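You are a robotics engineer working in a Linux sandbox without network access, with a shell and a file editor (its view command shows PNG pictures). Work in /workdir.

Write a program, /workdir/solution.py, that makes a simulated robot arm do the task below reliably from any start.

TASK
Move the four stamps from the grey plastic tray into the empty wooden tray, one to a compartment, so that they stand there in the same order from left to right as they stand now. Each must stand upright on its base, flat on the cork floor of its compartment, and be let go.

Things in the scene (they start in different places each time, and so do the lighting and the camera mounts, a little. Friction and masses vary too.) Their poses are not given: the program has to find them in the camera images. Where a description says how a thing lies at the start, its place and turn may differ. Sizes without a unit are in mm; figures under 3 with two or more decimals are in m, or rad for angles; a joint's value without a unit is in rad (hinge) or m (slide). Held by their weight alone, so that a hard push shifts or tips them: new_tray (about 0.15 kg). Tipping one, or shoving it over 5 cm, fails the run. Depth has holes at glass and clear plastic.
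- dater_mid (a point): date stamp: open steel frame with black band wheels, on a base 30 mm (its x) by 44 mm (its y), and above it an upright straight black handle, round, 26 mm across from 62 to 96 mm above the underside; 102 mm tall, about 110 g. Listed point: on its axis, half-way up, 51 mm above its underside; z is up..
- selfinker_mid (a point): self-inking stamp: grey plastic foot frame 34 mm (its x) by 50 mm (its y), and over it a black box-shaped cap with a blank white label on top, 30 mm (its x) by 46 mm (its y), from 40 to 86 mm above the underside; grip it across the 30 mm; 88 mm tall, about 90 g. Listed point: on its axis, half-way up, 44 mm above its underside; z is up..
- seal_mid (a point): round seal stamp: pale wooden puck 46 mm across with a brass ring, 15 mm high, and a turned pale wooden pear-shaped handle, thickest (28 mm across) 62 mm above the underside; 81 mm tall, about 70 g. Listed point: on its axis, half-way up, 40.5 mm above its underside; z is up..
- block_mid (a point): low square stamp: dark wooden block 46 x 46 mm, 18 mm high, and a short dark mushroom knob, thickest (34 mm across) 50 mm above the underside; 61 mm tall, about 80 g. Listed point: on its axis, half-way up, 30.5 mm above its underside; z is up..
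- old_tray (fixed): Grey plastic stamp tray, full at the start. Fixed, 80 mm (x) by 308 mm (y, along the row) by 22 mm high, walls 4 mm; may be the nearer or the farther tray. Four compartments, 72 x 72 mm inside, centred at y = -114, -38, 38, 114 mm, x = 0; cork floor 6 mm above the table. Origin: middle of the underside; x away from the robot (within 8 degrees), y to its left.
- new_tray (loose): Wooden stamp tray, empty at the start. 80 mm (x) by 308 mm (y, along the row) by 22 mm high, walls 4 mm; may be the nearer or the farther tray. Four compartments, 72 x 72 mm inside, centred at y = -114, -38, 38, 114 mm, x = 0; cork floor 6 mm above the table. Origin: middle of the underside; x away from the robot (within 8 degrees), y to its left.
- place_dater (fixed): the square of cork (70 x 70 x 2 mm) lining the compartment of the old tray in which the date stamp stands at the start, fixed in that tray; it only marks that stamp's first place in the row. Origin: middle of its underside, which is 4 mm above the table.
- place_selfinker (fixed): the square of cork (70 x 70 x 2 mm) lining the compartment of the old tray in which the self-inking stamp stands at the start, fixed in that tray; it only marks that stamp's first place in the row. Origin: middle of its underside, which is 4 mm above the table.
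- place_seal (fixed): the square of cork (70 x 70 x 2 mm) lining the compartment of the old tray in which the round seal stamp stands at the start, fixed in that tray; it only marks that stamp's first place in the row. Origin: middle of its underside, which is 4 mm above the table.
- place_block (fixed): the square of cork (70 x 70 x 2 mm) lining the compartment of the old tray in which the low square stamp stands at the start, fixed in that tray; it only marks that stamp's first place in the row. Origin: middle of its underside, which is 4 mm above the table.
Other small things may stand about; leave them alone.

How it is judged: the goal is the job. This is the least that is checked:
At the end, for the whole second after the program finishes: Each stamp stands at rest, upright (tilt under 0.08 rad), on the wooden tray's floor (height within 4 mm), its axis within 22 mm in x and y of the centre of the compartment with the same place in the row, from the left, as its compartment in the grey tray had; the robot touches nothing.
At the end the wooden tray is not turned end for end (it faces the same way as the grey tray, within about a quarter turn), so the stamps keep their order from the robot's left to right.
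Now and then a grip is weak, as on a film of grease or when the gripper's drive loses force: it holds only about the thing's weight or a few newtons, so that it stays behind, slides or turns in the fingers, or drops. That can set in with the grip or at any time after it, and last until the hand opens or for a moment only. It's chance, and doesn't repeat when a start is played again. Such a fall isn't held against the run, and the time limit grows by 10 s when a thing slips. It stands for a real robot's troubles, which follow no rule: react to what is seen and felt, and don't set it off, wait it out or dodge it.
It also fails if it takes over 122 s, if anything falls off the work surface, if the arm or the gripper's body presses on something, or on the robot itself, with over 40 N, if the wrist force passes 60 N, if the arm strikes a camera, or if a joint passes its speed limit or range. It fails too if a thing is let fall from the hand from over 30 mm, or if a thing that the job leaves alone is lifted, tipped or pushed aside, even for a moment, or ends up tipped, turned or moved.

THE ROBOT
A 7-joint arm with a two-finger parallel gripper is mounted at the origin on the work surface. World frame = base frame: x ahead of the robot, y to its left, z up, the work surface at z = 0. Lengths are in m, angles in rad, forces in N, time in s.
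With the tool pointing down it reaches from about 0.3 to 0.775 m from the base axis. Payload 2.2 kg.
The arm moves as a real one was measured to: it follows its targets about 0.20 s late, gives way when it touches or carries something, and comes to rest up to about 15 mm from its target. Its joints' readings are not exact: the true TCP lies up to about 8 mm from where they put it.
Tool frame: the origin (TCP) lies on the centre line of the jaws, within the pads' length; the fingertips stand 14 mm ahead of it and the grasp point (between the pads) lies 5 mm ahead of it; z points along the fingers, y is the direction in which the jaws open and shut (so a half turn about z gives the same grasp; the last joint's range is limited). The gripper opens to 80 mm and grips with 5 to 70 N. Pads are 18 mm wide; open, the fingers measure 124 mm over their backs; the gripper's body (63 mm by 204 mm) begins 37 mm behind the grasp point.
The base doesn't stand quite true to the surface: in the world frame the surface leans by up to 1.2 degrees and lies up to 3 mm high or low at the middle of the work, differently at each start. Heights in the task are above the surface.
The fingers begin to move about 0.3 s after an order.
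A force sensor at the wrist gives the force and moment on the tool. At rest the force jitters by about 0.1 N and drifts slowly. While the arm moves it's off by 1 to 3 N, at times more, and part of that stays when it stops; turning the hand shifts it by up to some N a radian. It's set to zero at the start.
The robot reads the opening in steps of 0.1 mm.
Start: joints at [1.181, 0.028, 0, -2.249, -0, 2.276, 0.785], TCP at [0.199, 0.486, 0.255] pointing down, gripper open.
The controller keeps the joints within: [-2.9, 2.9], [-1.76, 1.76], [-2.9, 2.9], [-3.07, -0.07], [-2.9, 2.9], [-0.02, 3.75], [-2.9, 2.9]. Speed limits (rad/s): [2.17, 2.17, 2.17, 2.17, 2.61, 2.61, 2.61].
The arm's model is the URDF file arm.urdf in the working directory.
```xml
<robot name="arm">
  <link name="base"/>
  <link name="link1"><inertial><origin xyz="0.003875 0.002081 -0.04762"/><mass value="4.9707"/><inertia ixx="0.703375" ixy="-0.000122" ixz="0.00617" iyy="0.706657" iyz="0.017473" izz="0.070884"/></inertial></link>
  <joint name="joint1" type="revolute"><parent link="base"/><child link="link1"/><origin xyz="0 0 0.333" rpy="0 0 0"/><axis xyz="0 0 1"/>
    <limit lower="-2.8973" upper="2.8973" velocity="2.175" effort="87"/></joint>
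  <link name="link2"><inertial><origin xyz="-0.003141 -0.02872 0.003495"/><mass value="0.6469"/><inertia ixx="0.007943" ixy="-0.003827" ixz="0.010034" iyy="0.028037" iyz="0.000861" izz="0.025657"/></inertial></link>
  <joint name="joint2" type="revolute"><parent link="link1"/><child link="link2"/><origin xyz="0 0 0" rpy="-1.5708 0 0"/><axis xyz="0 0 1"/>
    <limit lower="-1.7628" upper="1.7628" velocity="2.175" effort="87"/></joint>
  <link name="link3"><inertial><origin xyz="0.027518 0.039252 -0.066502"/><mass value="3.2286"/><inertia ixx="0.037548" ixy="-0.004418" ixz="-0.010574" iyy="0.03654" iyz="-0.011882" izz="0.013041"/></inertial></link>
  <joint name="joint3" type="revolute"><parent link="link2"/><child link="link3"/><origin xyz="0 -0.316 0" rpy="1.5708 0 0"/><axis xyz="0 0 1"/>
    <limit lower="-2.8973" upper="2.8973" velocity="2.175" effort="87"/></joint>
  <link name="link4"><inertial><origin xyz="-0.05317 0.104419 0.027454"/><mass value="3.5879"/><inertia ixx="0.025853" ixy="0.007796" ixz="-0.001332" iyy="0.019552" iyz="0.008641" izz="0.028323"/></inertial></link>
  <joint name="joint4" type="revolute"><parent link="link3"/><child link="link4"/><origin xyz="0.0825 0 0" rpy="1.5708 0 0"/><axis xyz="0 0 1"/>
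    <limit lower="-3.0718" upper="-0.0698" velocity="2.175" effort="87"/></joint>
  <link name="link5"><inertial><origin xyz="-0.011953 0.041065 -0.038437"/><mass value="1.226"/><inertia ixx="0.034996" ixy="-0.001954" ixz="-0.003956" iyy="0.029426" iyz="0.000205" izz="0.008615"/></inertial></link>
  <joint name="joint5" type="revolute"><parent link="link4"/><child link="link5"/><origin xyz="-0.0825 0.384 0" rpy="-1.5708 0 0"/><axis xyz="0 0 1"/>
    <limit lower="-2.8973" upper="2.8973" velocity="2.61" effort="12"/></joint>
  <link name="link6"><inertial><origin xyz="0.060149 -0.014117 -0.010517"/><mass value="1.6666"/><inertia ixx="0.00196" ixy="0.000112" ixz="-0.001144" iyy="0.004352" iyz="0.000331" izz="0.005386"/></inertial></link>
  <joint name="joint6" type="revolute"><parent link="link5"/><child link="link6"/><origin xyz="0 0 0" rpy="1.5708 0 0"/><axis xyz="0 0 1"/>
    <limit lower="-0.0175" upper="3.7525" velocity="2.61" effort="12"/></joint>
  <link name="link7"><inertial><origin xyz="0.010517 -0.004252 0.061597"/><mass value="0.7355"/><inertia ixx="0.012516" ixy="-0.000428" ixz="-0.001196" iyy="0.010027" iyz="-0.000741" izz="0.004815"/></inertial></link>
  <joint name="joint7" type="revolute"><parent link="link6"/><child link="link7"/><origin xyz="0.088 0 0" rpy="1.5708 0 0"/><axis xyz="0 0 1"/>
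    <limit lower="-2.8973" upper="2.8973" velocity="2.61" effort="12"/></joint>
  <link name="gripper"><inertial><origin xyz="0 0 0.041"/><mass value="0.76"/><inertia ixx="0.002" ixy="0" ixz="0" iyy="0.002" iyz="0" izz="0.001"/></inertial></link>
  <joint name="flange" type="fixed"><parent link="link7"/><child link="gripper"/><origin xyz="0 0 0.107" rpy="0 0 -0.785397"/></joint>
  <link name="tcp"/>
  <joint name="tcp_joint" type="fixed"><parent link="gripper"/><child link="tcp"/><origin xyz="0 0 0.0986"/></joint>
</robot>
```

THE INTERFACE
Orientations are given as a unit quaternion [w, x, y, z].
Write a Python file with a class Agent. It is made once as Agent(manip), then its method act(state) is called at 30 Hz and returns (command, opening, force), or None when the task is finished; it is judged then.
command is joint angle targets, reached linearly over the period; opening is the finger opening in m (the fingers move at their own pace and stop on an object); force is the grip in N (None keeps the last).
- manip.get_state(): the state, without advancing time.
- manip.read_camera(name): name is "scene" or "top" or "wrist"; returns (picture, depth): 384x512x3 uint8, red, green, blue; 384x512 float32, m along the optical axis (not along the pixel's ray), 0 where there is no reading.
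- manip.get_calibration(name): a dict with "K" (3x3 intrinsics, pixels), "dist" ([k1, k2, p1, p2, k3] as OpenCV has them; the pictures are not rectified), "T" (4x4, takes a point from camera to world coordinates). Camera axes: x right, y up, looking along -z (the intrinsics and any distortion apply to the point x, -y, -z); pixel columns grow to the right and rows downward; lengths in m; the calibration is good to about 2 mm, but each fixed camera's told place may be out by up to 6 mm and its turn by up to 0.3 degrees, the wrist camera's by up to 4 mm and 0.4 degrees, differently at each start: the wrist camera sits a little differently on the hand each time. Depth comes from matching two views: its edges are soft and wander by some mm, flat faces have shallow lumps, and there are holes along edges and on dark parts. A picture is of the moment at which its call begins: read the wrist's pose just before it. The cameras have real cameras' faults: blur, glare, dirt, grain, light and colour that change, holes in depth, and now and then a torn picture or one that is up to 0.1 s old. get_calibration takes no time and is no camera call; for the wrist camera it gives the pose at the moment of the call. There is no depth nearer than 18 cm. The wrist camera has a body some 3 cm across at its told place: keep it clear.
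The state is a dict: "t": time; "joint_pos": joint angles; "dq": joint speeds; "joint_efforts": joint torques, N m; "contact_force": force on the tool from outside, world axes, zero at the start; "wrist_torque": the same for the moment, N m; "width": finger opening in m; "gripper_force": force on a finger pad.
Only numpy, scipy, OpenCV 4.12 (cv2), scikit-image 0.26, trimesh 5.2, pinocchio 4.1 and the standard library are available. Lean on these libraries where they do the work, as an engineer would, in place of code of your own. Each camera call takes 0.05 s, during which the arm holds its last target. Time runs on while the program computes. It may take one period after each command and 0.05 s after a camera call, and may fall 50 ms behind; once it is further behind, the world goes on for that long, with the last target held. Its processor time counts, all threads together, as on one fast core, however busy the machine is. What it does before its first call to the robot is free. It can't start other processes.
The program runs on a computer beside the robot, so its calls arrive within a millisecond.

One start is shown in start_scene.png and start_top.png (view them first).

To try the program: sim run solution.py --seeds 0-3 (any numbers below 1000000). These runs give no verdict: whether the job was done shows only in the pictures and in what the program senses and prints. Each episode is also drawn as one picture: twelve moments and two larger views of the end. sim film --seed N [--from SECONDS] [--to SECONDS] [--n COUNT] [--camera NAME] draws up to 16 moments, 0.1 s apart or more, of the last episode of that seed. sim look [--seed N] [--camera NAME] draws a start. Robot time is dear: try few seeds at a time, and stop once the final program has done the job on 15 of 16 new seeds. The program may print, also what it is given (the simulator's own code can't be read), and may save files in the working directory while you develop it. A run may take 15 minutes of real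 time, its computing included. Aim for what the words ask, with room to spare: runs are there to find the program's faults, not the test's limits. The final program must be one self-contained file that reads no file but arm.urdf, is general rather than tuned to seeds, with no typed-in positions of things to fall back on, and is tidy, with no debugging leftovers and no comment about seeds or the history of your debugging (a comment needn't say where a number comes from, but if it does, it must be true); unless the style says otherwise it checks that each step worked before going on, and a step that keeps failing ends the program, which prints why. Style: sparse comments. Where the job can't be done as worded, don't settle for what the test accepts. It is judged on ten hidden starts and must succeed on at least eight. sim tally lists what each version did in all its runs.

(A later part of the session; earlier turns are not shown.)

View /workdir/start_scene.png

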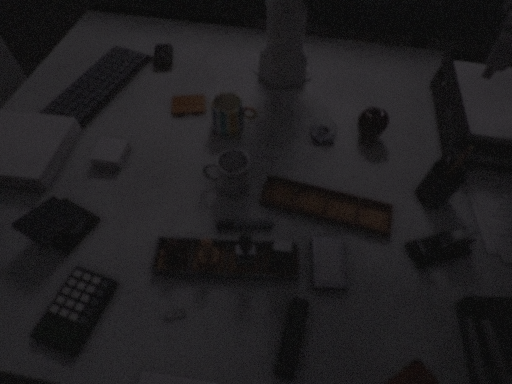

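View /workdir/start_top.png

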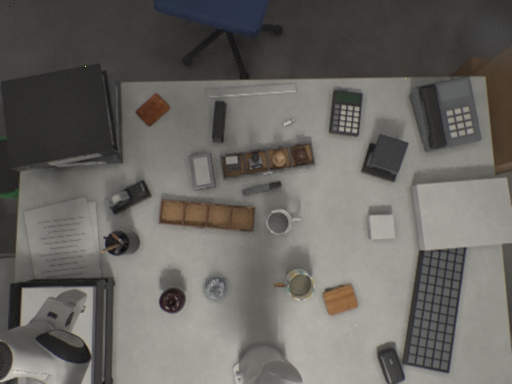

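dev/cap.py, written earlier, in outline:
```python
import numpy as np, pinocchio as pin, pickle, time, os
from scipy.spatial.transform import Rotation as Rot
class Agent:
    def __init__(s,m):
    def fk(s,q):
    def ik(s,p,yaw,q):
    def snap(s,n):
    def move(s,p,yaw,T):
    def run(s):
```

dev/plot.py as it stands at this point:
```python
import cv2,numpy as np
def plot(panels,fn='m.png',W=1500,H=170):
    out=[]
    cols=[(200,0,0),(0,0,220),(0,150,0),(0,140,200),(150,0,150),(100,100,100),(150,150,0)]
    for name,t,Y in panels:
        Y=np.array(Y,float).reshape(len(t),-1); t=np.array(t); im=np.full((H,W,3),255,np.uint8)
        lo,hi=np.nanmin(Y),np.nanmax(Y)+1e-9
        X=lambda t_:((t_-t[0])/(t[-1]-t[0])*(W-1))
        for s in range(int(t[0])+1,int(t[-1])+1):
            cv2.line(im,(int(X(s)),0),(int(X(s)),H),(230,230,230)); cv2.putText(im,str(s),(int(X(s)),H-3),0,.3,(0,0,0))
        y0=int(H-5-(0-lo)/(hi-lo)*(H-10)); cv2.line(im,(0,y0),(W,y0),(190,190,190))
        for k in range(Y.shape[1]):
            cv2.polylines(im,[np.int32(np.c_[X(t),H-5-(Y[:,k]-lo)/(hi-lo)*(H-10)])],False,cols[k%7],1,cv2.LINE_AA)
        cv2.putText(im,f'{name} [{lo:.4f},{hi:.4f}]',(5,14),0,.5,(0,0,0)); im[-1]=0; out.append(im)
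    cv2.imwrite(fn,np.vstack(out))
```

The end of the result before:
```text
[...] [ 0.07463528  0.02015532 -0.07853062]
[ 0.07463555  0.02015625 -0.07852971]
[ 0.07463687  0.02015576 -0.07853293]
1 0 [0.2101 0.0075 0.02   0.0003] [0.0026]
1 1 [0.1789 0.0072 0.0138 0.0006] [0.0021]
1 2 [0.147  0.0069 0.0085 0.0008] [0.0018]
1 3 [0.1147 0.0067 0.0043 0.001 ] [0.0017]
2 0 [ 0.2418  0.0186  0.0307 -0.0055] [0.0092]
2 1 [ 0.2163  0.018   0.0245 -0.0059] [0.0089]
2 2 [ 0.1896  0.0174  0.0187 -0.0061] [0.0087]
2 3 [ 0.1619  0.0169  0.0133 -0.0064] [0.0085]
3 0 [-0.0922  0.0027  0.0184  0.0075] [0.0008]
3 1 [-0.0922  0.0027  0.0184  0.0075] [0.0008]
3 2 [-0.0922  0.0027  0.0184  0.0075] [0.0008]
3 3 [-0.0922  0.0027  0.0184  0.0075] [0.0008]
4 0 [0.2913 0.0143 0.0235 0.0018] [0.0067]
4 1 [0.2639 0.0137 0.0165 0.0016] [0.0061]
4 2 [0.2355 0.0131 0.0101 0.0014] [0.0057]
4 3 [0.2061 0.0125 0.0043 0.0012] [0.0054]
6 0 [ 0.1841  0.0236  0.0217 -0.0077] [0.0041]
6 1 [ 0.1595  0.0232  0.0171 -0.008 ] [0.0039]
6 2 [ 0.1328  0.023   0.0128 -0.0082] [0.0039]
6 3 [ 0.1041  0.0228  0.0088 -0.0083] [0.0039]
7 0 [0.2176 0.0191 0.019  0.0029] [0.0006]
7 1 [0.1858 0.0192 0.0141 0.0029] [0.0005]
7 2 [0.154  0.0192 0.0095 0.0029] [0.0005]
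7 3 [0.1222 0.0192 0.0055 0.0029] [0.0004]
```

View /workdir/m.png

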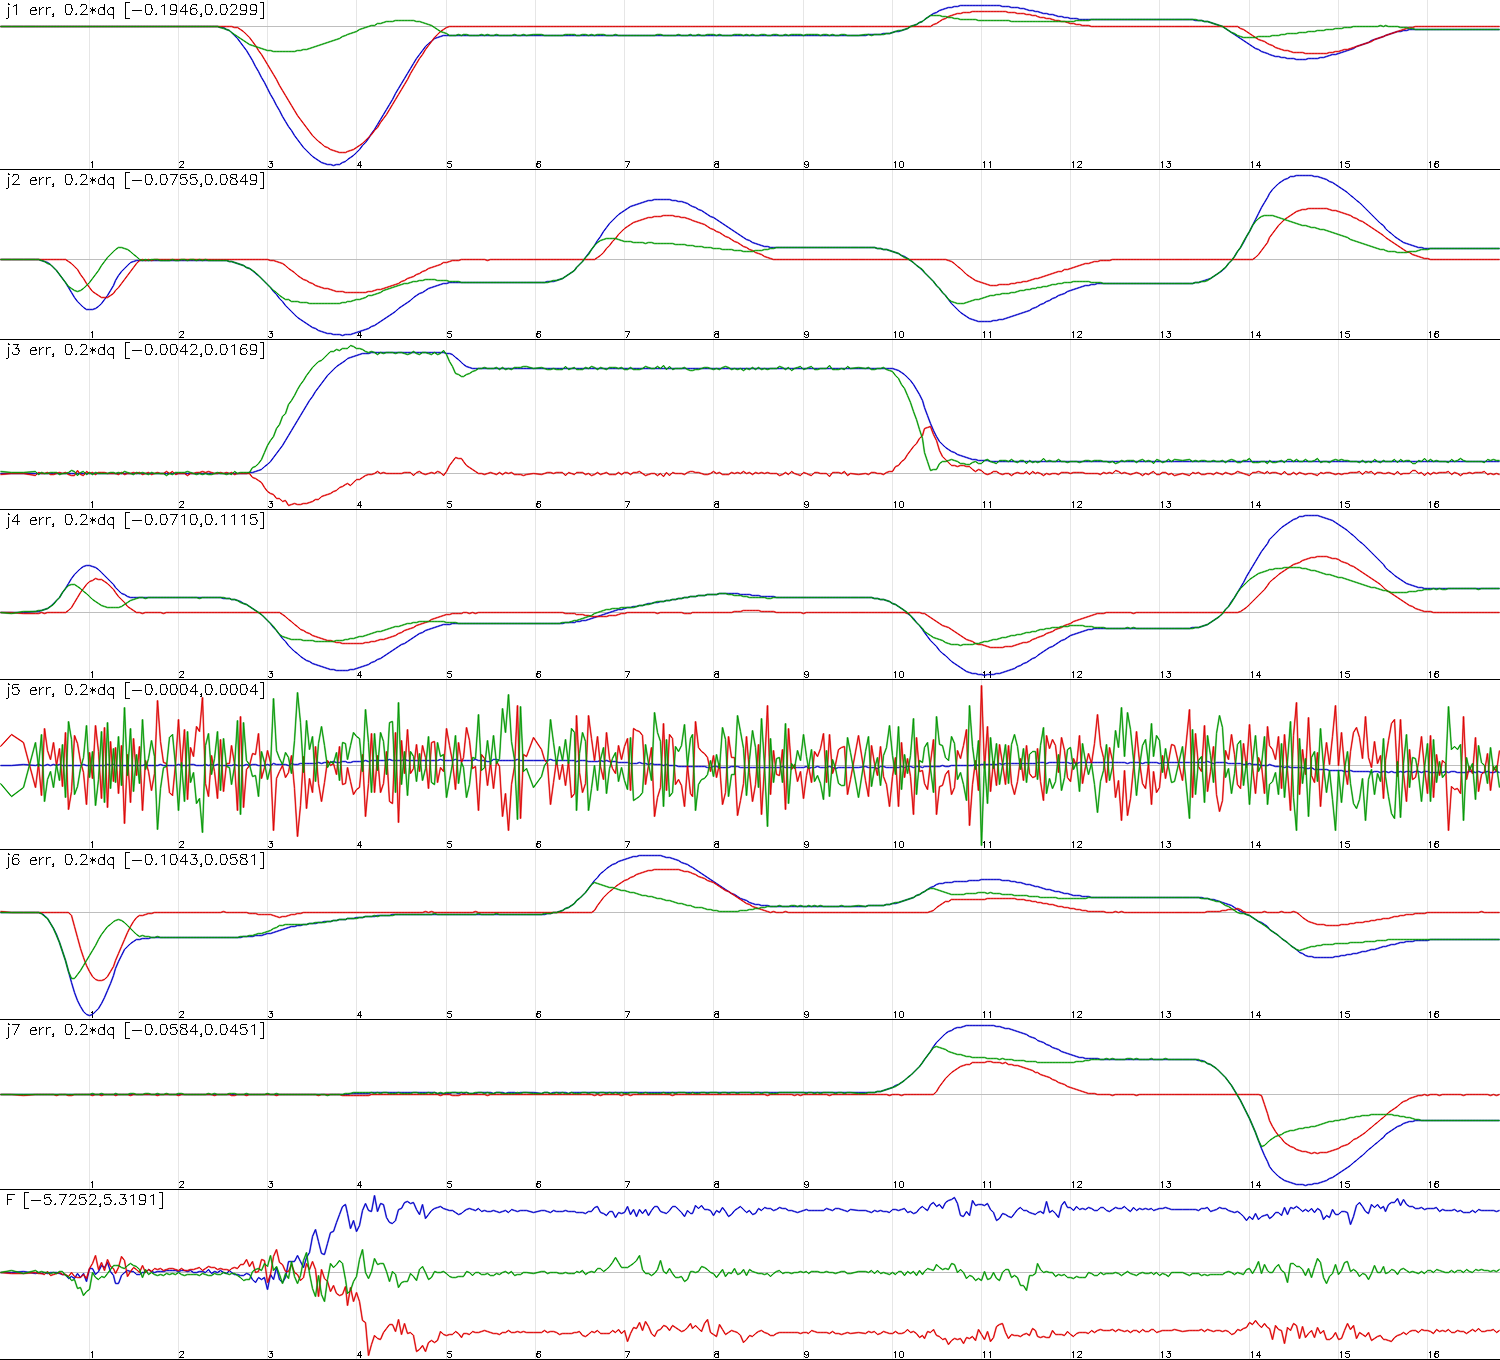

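```bash
cd /workdir; cat > dev/model.py <<'E'
import numpy as np,pinocchio as pin
M=pin.buildModelFromUrdf('arm.urdf'); D=M.createData(); F=M.getFrameId('flange') if M.existFrame('flange') else None
F=M.getFrameId('gripper')
class Arm:
    def __init__(s,q,fr,delay=.03,ks=1,ds=1,arm=.1):
        s.q=np.array(q,float); s.v=np.zeros(7); s.t=0; s.h=[(-1,s.q.copy()),(0,s.q.copy())]; s.fr=np.array(fr); s.delay=delay; s.ks=ks; s.ds=ds; s.arm=arm; s.ff=np.zeros(7)
    def step(s,c,T=1/30):
        s.h=s.h[-10:]+[(s.t+T,np.array(c))]; ts=[a for a,b in s.h]; cs=np.array([b for a,b in s.h]); n=max(1,round(T/.0067)); dt=T/n
        for i in range(n):
            s.t+=dt; c=np.array([np.interp(s.t-s.delay,ts,cs[:,j]) for j in range(7)])
            J=pin.computeFrameJacobian(M,D,s.q,F,pin.LOCAL_WORLD_ALIGNED)
            Kp=s.ks*(np.diag([40,30,50,25,35,25,10.])+J.T@np.diag([400,400,400,15,15,15.])@J); Kd=s.ds*(np.diag([4,6,5,5,3,2,1.])+J.T@np.diag([37,37,37,2,2,2.])@J)
            H=pin.crba(M,D,s.q); H=np.triu(H)+np.triu(H,1).T+s.arm*np.eye(7)
            A=np.linalg.inv(H+dt*Kd); v0=A@(H@s.v+dt*Kp@(c-s.q))
            f=s.ff
            for it in range(4):
                for j in range(7):
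                    f[j]=np.clip(f[j]-(v0[j]+dt*A[j]@f)/(dt*A[j,j]),-s.fr[j],s.fr[j])
            s.v=v0+dt*A@f; s.q=s.q+dt*s.v
if __name__=='__main__':
    import pickle
    from scipy.optimize import least_squares
    rec,log=pickle.load(open('data/cap0.pkl','rb'))
    t=np.array([s['t'] for s,q in log]); Q=np.array([s['joint_pos'] for s,q in log]); C=np.array([q for s,q in log])
    def res(x):
        a=Arm(Q[0],x[:7],*x[7:]); o=[]
        for k in range(len(t)):
            o.append(a.q-Q[k]); a.step(C[k])
        return np.array(o).ravel()
    x=np.r_[[1,1.5,.8,1.2,.6,.6,.5],.04,1,1.5,.1]
    print(res(x).std())
    r=least_squares(res,x,diff_step=.03,max_nfev=10,bounds=(0,9)); print(r.x.round(3),r.fun.reshape(-1,7).std(0).round(4))
E
time python dev/model.py
```

```text
0.0070503474940231264
[1.211 1.222 0.366 1.13  0.6   0.794 0.562 0.069 1.329 1.525 0.   ] [0.0027 0.0027 0.0038 0.0018 0.     0.0015 0.0013]

real	2m11.361s
user	2m12.844s
sys	0m0.506s
```

```bash
cd /workdir; cat > dev/tune.py <<'E'
import sys; sys.path.insert(0,'dev')
from model import *; from cap import Agent; from plot import plot
ag=Agent(None)
q0=ag.ik(np.array([.5,0,.23]),1.57,np.array([0,0,0,-2.2,0,2.2,-.7]))
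way=[([.56,.06,.23],1.2),([.5,.1,.14],1.2),([.5,.1,.06],1.0),([.5,.1,.11],.8),([.65,.08,.11],1.3),([.65,.08,.07],1.5),([.65,.08,.2],1)]
R=[];p=np.array([.5,0,.23]);q=q0;ends=[]
for w,T in way:
    n=int(T*30)
    for k in range(1,n+1):
        u=k/n; q=ag.ik(p+(np.array(w)-p)*(10*u**3-15*u**4+6*u**5),1.57,q); R.append(q)
    p=np.array(w); R+=[q]*15; ends.append(len(R)-1)
R=np.array(R)
def run(K,KI,FF,lead,lag,Kd=0,fs=1,delay=.069):
    a=Arm(q0,np.array([1.2,1.22,.5,1.13,.6,.79,.56])*fs,delay,1.33,1.5,0.02); I=np.zeros(7); E=[]
    fr=np.array([.007,.016,.003,.014,.015,.021,.019])*FF
    for k in range(len(R)):
        v=(R[k]-R[max(k-1,0)])*30; rd=R[max(k-lag,0)]; vd=(rd-R[max(k-lag-1,0)])*30; e=rd-a.q
        I=np.clip(I+KI*e/30,-.04,.04)
        c=R[k]+lead*v+fr*np.tanh(v/.02+e/.004)+K*e+I+Kd*(vd-a.v)
        T=ag.fk(a.q); Td=ag.fk(rd); E.append(np.r_[(T-Td)[:3,3]*1e3,np.linalg.norm(pin.log3(T[:3,:3]@Td[:3,:3].T))*100])
        a.step(c)
    return np.array(E)
P=[]
for a in [(0,0,0,0,6),(1,3,0,.1,4),(1,2,.7,.1,4),(1.5,1,.7,.12,4),(1.5,4,.5,.12,4,.05),(2,4,.5,.15,3,.1),(1.5,2,.7,.15,3,.08),(1.5,2,.7,.15,3,.08,.7,.1)]:
    E=run(*a); n=np.linalg.norm(E[:,:3],axis=1); print(a,n.max().round(1),n.mean().round(2),n[ends].round(1),E[ends,3].max().round(2)); P.append((str(a),np.arange(len(R))/30,E))
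plot(P)
E
time python dev/tune.py
```

View /workdir/m.png

```text
(0, 0, 0, 0, 6) 17.4 6.91 [4.6 4.2 6.8 5.5 4.8 7.5 2.9] 2.08
(1, 3, 0, 0.1, 4) 8.8 2.42 [1.  0.6 0.3 1.6 3.1 1.  1.2] 0.19
(1, 2, 0.7, 0.1, 4) 8.7 2.26 [0.9 0.8 0.6 0.2 1.8 0.6 5.2] 0.88
(1.5, 1, 0.7, 0.12, 4) 9.4 2.8 [0.9 1.7 3.2 0.5 2.5 4.8 7.7] 0.84
(1.5, 4, 0.5, 0.12, 4, 0.05) 6.5 1.7 [0.7 1.3 0.3 0.3 1.1 0.5 1.2] 0.17
(2, 4, 0.5, 0.15, 3, 0.1) 983.4 77.77 [  1.1   1.9   4.9   2.   57.5  41.6 533.7] 25.64
(1.5, 2, 0.7, 0.15, 3, 0.08) 9.3 2.02 [0.8 0.8 0.6 0.9 1.1 0.5 3.9] 0.94
(1.5, 2, 0.7, 0.15, 3, 0.08, 0.7, 0.1) 35.5 7.98 [ 2.9  5.4  3.   0.7  7.1 25.4 25.2] 2.05

real	0m7.193s
user	0m7.364s
sys	0m0.350s
```

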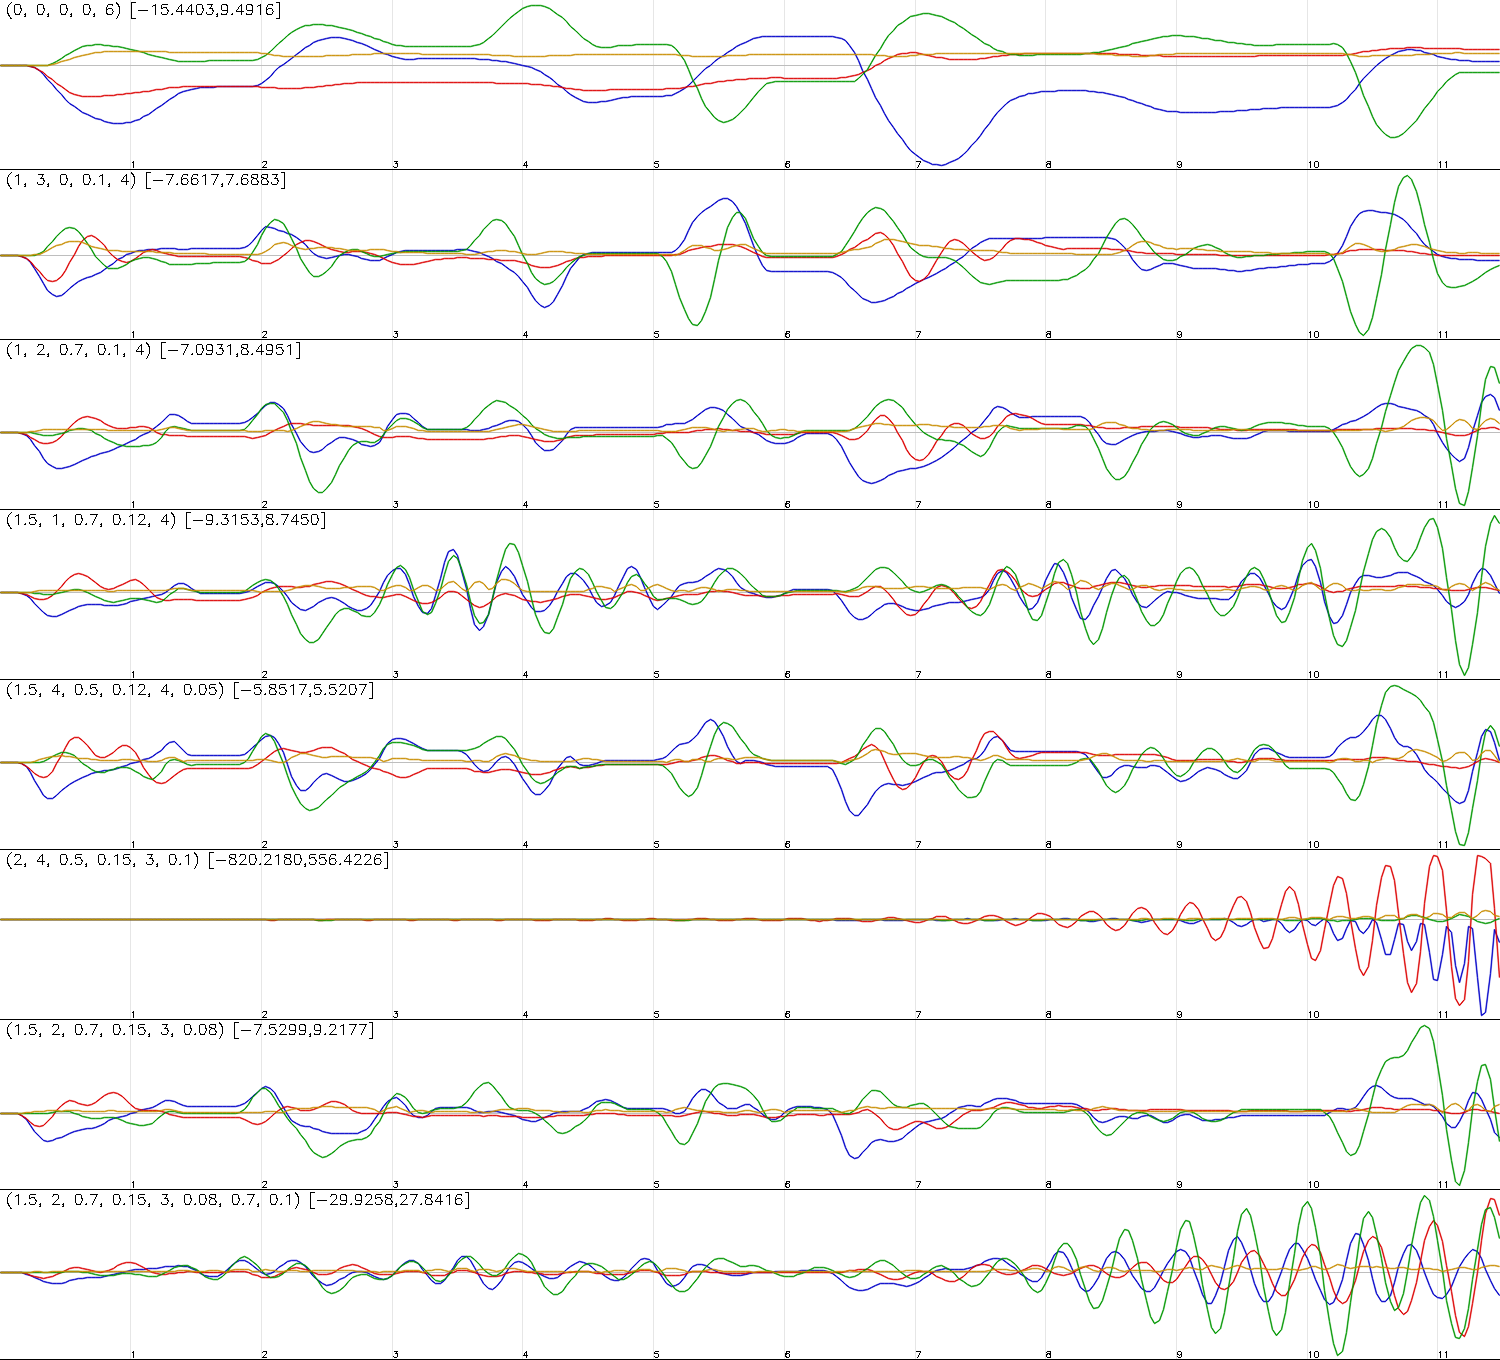

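```bash
cd /workdir; python - <<'E'
s=open('dev/tune.py').read()
s=s[:s.index('def run')]+'''
def run(K,KI,FF,lead,lag,mod=0,fs=1,delay=.069):
    a=Arm(q0,np.array([1.2,1.22,.5,1.13,.6,.79,.56])*fs,delay,1.33,1.5,0.02); I=np.zeros(7); E=[]
    fr=np.array([.007,.016,.003,.014,.015,.021,.019])*FF; sg=np.zeros(7)
    for k in range(len(R)):
        v=(R[k]-R[max(k-1,0)])*30; rd=R[max(k-lag,0)]; e=rd-a.q
        I=np.clip(I+KI*e/30,-.04,.04)
        sg=np.clip(sg+v/30/.001,-1,1)
        if mod==2: sg=np.tanh(v/.01)
        ff=fr*sg
        if mod:
            J=pin.computeFrameJacobian(M,D,a.q,F,pin.LOCAL_WORLD_ALIGNED)
            Kp=1.33*(np.diag([40,30,50,25,35,25,10.])+J.T@np.diag([400,400,400,15,15,15.])@J)
            ff=FF*np.linalg.solve(Kp,np.array([1.2,1.22,.5,1.13,.6,.79,.56])*sg)
        c=R[k]+lead*v+ff+K*e+I
        T=ag.fk(a.q); Td=ag.fk(rd); E.append(np.r_[(T-Td)[:3,3]*1e3,np.linalg.norm(pin.log3(T[:3,:3]@Td[:3,:3].T))*100])
        a.step(c)
    return np.array(E)
P=[]
for a in [(.6,3,.8,.05,5),(.6,3,.8,.05,5,1),(.6,3,.8,.05,5,2),(.5,2,.9,0,6,1),(.8,3,.8,0,6,1),(.8,3,.8,0,6,2),(.6,3,.8,.05,5,1,.7,.1),(.6,3,.8,.05,5,1,1.4,.05)]:
    E=run(*a); n=np.linalg.norm(E[:,:3],axis=1); print(a,n.max().round(1),n.mean().round(2),n[ends].round(1),E[ends,3].max().round(2)); P.append((str(a),np.arange(len(R))/30,E))
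plot(P)
'''
open('dev/tune.py','w').write(s)
E
python dev/tune.py
```

```text
(0.6, 3, 0.8, 0.05, 5) 12.1 3.07 [2.4 1.1 3.4 3.6 4.8 0.6 1.9] 0.29
(0.6, 3, 0.8, 0.05, 5, 1) 5.2 2.55 [2.5 1.2 2.7 3.2 5.  0.4 2.6] 0.14
(0.6, 3, 0.8, 0.05, 5, 2) 6.0 2.47 [2.4 1.4 1.7 1.9 4.5 1.8 1.3] 0.42
(0.5, 2, 0.9, 0, 6, 1) 7.9 3.03 [2.9 2.1 3.3 3.4 5.8 0.9 4.4] 0.13
(0.8, 3, 0.8, 0, 6, 1) 6.7 2.86 [2.7 1.9 2.9 3.8 5.1 0.4 3.2] 0.12
(0.8, 3, 0.8, 0, 6, 2) 7.1 2.55 [2.1 1.6 1.9 1.9 4.2 1.2 1.8] 0.49
(0.6, 3, 0.8, 0.05, 5, 1, 0.7, 0.1) 10.1 3.98 [4.5 2.9 5.6 5.1 6.8 0.4 2.8] 0.79
(0.6, 3, 0.8, 0.05, 5, 1, 1.4, 0.05) 5.5 1.89 [1.6 1.  0.8 1.  3.4 0.3 2.7] 0.18
```

```bash
cd /workdir; python - <<'E'
s=open('dev/tune.py').read()
s=s[:s.index('def run')]+'''
def run(K,KI,FF,lead,acc,v0,fs=1,delay=.069,lag=5):
    a=Arm(q0,np.array([1.2,1.22,.5,1.13,.6,.79,.56])*fs,delay,1.33,1.5,0.02); I=np.zeros(7); E=[]
    sg=np.zeros(7);vp=np.zeros(7)
    for k in range(len(R)):
        v=(R[k]-R[max(k-1,0)])*30; rd=R[max(k-lag,0)]; e=rd-a.q
        I=np.clip(I+KI*np.clip(e,-v0,v0)/30,-.04,.04)
        sg=np.clip(sg+v/30/.001,-1,1)
        J=pin.computeFrameJacobian(M,D,a.q,F,pin.LOCAL_WORLD_ALIGNED)
        Kp=1.33*(np.diag([40,30,50,25,35,25,10.])+J.T@np.diag([400,400,400,15,15,15.])@J)
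        ff=FF*np.linalg.solve(Kp,np.array([1.2,1.22,.5,1.13,.6,.79,.56])*sg)
        c=R[k]+lead*v+ff+K*e+I+acc*(v-vp)*30; vp=v
        T=ag.fk(a.q); Td=ag.fk(rd); E.append(np.r_[(T-Td)[:3,3]*1e3,np.linalg.norm(pin.log3(T[:3,:3]@Td[:3,:3].T))*100])
        a.step(c)
    return np.array(E)
def f(a):
    o=[]
    for ex in [(1,.069),(.75,.09)]:
        E=run(*a,*ex); n=np.linalg.norm(E[:,:3],axis=1); o+=[n.max(),n.mean(),n[ends].mean(),n[ends].max()]
    return np.array(o)
import itertools,multiprocessing as mp
G=list(itertools.product([.5,.9],[2.5,4.5],[.3,.6],[0,.03],[0,.006],[.004,.02]))
O=np.array(mp.Pool(4).map(f,G))
for i in np.argsort(O@[.2,1,1,.5,.2,1,1,.5])[:10]: print(G[i],O[i].round(1))
'''
open('dev/tune.py','w').write(s)
E
OMP_NUM_THREADS=1 python dev/tune.py
```

```text
(0.9, 2.5, 0.3, 0.03, 0, 0.004) [ 9.9  2.7  0.8  1.7 11.7  3.3  1.6  2.6]
(0.9, 2.5, 0.3, 0.03, 0.006, 0.004) [10.4  2.8  1.   1.7 11.3  3.1  1.5  2.6]
(0.9, 2.5, 0.6, 0.03, 0.006, 0.004) [ 9.1  2.3  1.2  2.3 10.3  2.9  2.   2.9]
(0.9, 2.5, 0.6, 0.03, 0, 0.004) [ 8.7  2.4  1.3  2.4 10.6  3.2  2.1  3.8]
(0.5, 2.5, 0.6, 0.03, 0.006, 0.004) [11.6  2.8  1.1  2.  12.6  3.5  2.2  3.2]
(0.9, 4.5, 0.3, 0.03, 0, 0.004) [ 9.6  2.9  1.3  2.9 11.3  3.5  2.1  3.2]
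(0.9, 4.5, 0.3, 0.03, 0.006, 0.004) [10.1  2.9  1.5  2.5 10.3  3.4  2.3  3.3]
(0.5, 2.5, 0.6, 0.03, 0, 0.004) [11.2  2.9  1.3  2.3 12.6  3.8  2.4  3.5]
(0.9, 4.5, 0.6, 0.03, 0.006, 0.004) [8.2 2.7 2.2 3.3 9.5 3.4 3.  4.1]
(0.9, 4.5, 0.6, 0.03, 0, 0.004) [ 8.2  2.7  2.   3.  10.5  3.5  2.7  4.6]
```

```bash
cd /workdir; cat > dev/cap2.py <<'E'
import pickle,os
class Agent:
    def __init__(s,m): s.m=m
    def act(s,st):
        rec=[]
        for k in range(3):
            for n in ('top','scene'):
                c=s.m.get_calibration(n); i,d=s.m.read_camera(n); rec.append(dict(n=n,c=c,i=i,d=d))
        pickle.dump(rec,open('data/start_%d.pkl'%int(abs(c['T'][0,3])*1e6),'wb'))
E
sim run dev/cap2.py --seeds 1-8 | tail -3; ls data
cat > dev/b.py <<'E'
import pickle,glob,cv2,numpy as np
def cloud(r):
    K,D,T=r['c']['K'],r['c']['dist'],r['c']['T']
    uv=np.stack(np.meshgrid(np.arange(512.),np.arange(384.)),-1).reshape(-1,1,2)
    n=cv2.undistortPoints(uv,K,D).reshape(384,512,2)
    P=np.dstack([n[...,0],-n[...,1],-np.ones((384,512))])*r['d'][...,None]
    return (P@T[:3,:3].T+T[:3,3])[r['d']>0]
rows=[]
for f in sorted(glob.glob('data/start_*')):
    rec=pickle.load(open(f,'rb')); row=[]
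    for n in ('top','scene'):
        P=np.vstack([cloud(r) for r in rec if r['n']==n]); P=P[(P[:,0]>.3)&(P[:,0]<.8)&(abs(P[:,1])<.35)]
        A=np.c_[P[:,:2],np.ones(len(P))]; c=np.zeros(3)
        for th in (.02,.01,.005,.004,.003):
            m=abs(P[:,2]-A@c)<th; c=np.linalg.lstsq(A[m],P[m,2],rcond=None)[0]
        h=P[:,2]-A@c; print(n,c.round(4),end=' ')
        ij=((np.array([.8,.35])-P[:,:2])/.003).astype(int); S=np.zeros((167,234)); N=S.copy(); np.add.at(S,tuple(ij.T),h); np.add.at(N,tuple(ij.T),1)
        im=cv2.applyColorMap(np.uint8(np.clip((S/np.maximum(N,1)+.005)/.05,0,1)*255),cv2.COLORMAP_TURBO); im[N==0]=0; row.append(cv2.resize(im,None,fx=2,fy=2,interpolation=0))
    print(); rows.append(np.hstack(row))
cv2.imwrite('m.png',np.vstack([np.hstack(rows[i:i+2]) for i in range(0,len(rows)-1,2)]))
E
python dev/b.py
```

View /workdir/m.png

```text
seed 8: ran (1.6 s)
  peaks (forces smoothed over 0.04 s; joint_speed as a share of its limit): {'wrist_N': 0.03, 'joint_speed': 0.0}
8 run
cap0.pkl
start_909059.pkl
start_925680.pkl
start_927818.pkl
start_933029.pkl
start_935236.pkl
start_938046.pkl
start_945624.pkl
start_959243.pkl
top [ 0.0134  0.0163 -0.0053] scene [ 0.0057  0.0173 -0.0005] 
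top [ 0.0184  0.0021 -0.0136] scene [ 0.021   0.0038 -0.0167] 
top [ 0.0007  0.0183 -0.0024] scene [-0.0033  0.0156  0.0006] 
top [-0.0101 -0.002   0.0088] scene [-0.0124  0.0038  0.0114] 
top [-0.0184  0.0041  0.0134] scene [-0.016   0.0017  0.0075] 
top [ 0.0096  0.0129 -0.0061] scene [ 0.0038  0.0187 -0.009 ] 
top [-0.0111 -0.0059  0.0052] scene [-0.0141 -0.003   0.0132] 
top [-0.0056 -0.0019  0.0045] scene [-0.0051 -0.0055 -0.0007]
```

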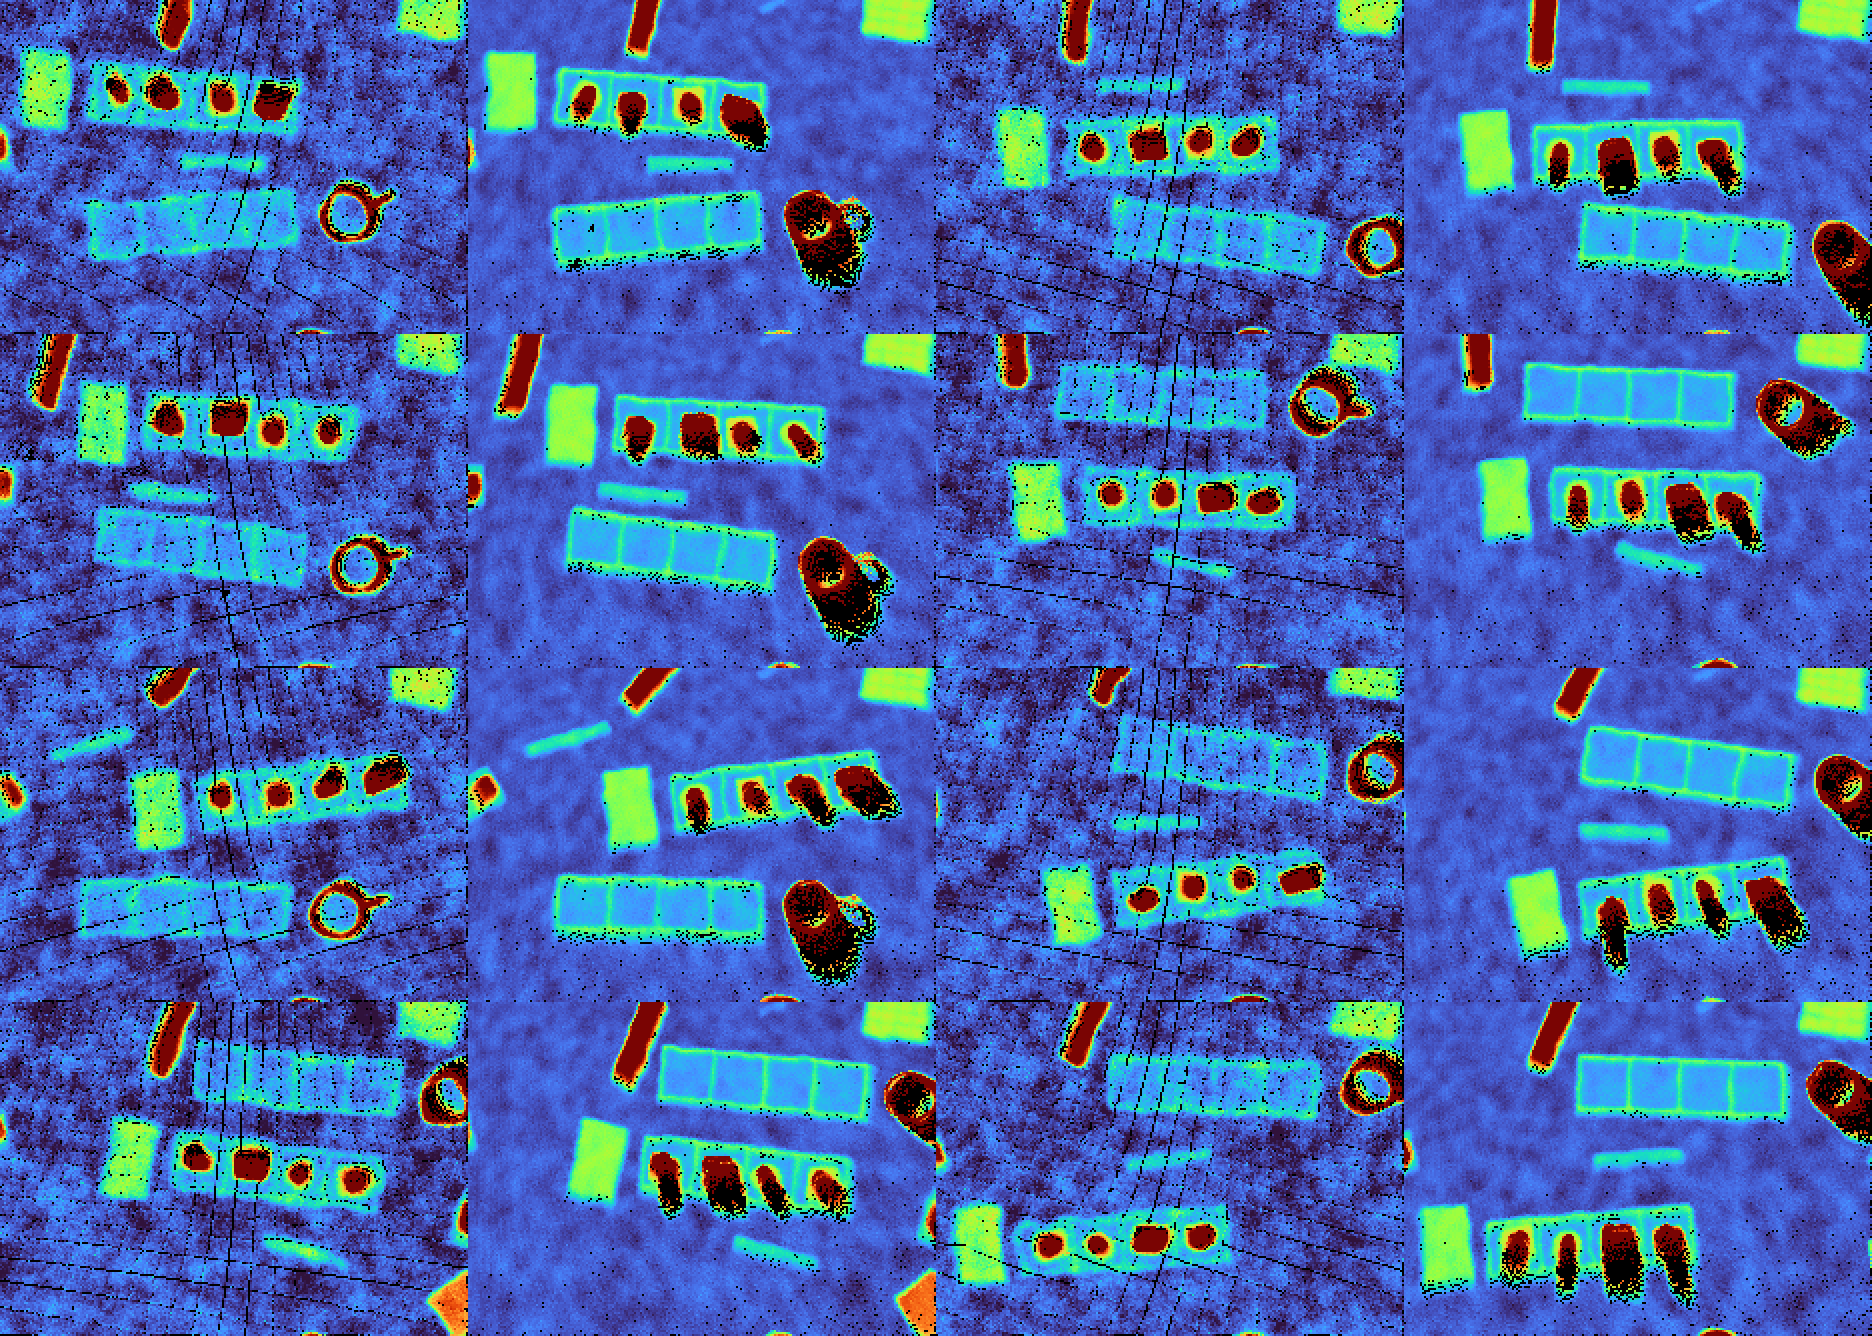

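```bash
cd /workdir; cat > dev/c.py <<'E'
import pickle,glob,cv2,numpy as np
exec(open('dev/b.py').read().split('rows=[]')[0])
rec,log=pickle.load(open('data/cap0.pkl','rb'))
rows=[]
for k in (6,8,12):
    P=cloud(rec[k]); A=np.c_[P[:,:2],np.ones(len(P))]; c=np.zeros(3)
    for th in (.02,.01,.005,.003,.002):
        m=abs(P[:,2]-A@c)<th; c=np.linalg.lstsq(A[m],P[m,2],rcond=None)[0]
    P[:,2]-=A@c; print(c, P[m,2].std())
    Q=P[(P[:,0]>.43)&(P[:,0]<.56)&(P[:,2]>.04)&(P[:,1]>-.22)&(P[:,1]<.1)]
    from scipy.cluster.vq import kmeans2
    cs,l=kmeans2(Q[:,:2],np.array([[.51,.04],[.5,-.03],[.49,-.11],[.48,-.19]]),minit='matrix')
    row=[]
    for j in range(4):
        S=Q[l==j]; top=np.percentile(S[:,2],97); cc=S[S[:,2]>top-.006,:2].mean(0); print(k,j,cc.round(4),top.round(4))
        S=P[np.abs(P[:,:2]-cc).max(1)<.042]-np.r_[cc,.006]
        for a in (0,1):
            im=np.full((460,250,3),255,np.uint8)
            for z in range(0,110,10): cv2.line(im,(0,440-4*z),(250,440-4*z),(220,220,220))
            for z in range(-30,31,10): cv2.line(im,(125+4*z,0),(125+4*z,460),(220,220,220))
            for p in S:
                if abs(p[1-a])<.028: cv2.circle(im,(int(125+4000*p[a]),int(440-4000*p[2])),1,(0,0,200) if abs(p[1-a])<.004 else (160,120,120),-1 if abs(p[1-a])<.004 else 0)
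            row.append(im)
    rows.append(np.hstack(row))
cv2.imwrite('m.png',np.vstack(rows))
cv2.imwrite('n.png',cv2.resize(rec[12]['i'][160:384,40:500,::-1],None,fx=3,fy=3,interpolation=cv2.INTER_CUBIC))
E
python dev/c.py
```

View /workdir/m.png

View /workdir/n.png

```text
[0.0096149  0.0054093  0.00039311] 0.0008212097733854586
6 0 [0.5046 0.04  ] 0.0679
6 1 [ 0.493  -0.0329] 0.0953
6 2 [ 0.4827 -0.1088] 0.0868
6 3 [ 0.48   -0.1758] 0.1084
[0.00981657 0.00625728 0.00019905] 0.0007265575005454531
8 0 [0.5048 0.0401] 0.0676
8 1 [ 0.4939 -0.0338] 0.095
8 2 [ 0.4828 -0.1088] 0.0872
8 3 [ 0.4788 -0.1695] 0.1062
[ 0.01517848  0.0072566  -0.00248469] 0.000948197749672337
12 0 [0.5037 0.0373] 0.0667
12 1 [ 0.4926 -0.0371] 0.0943
12 2 [ 0.4832 -0.1115] 0.0865
12 3 [ 0.4797 -0.1782] 0.1082
```

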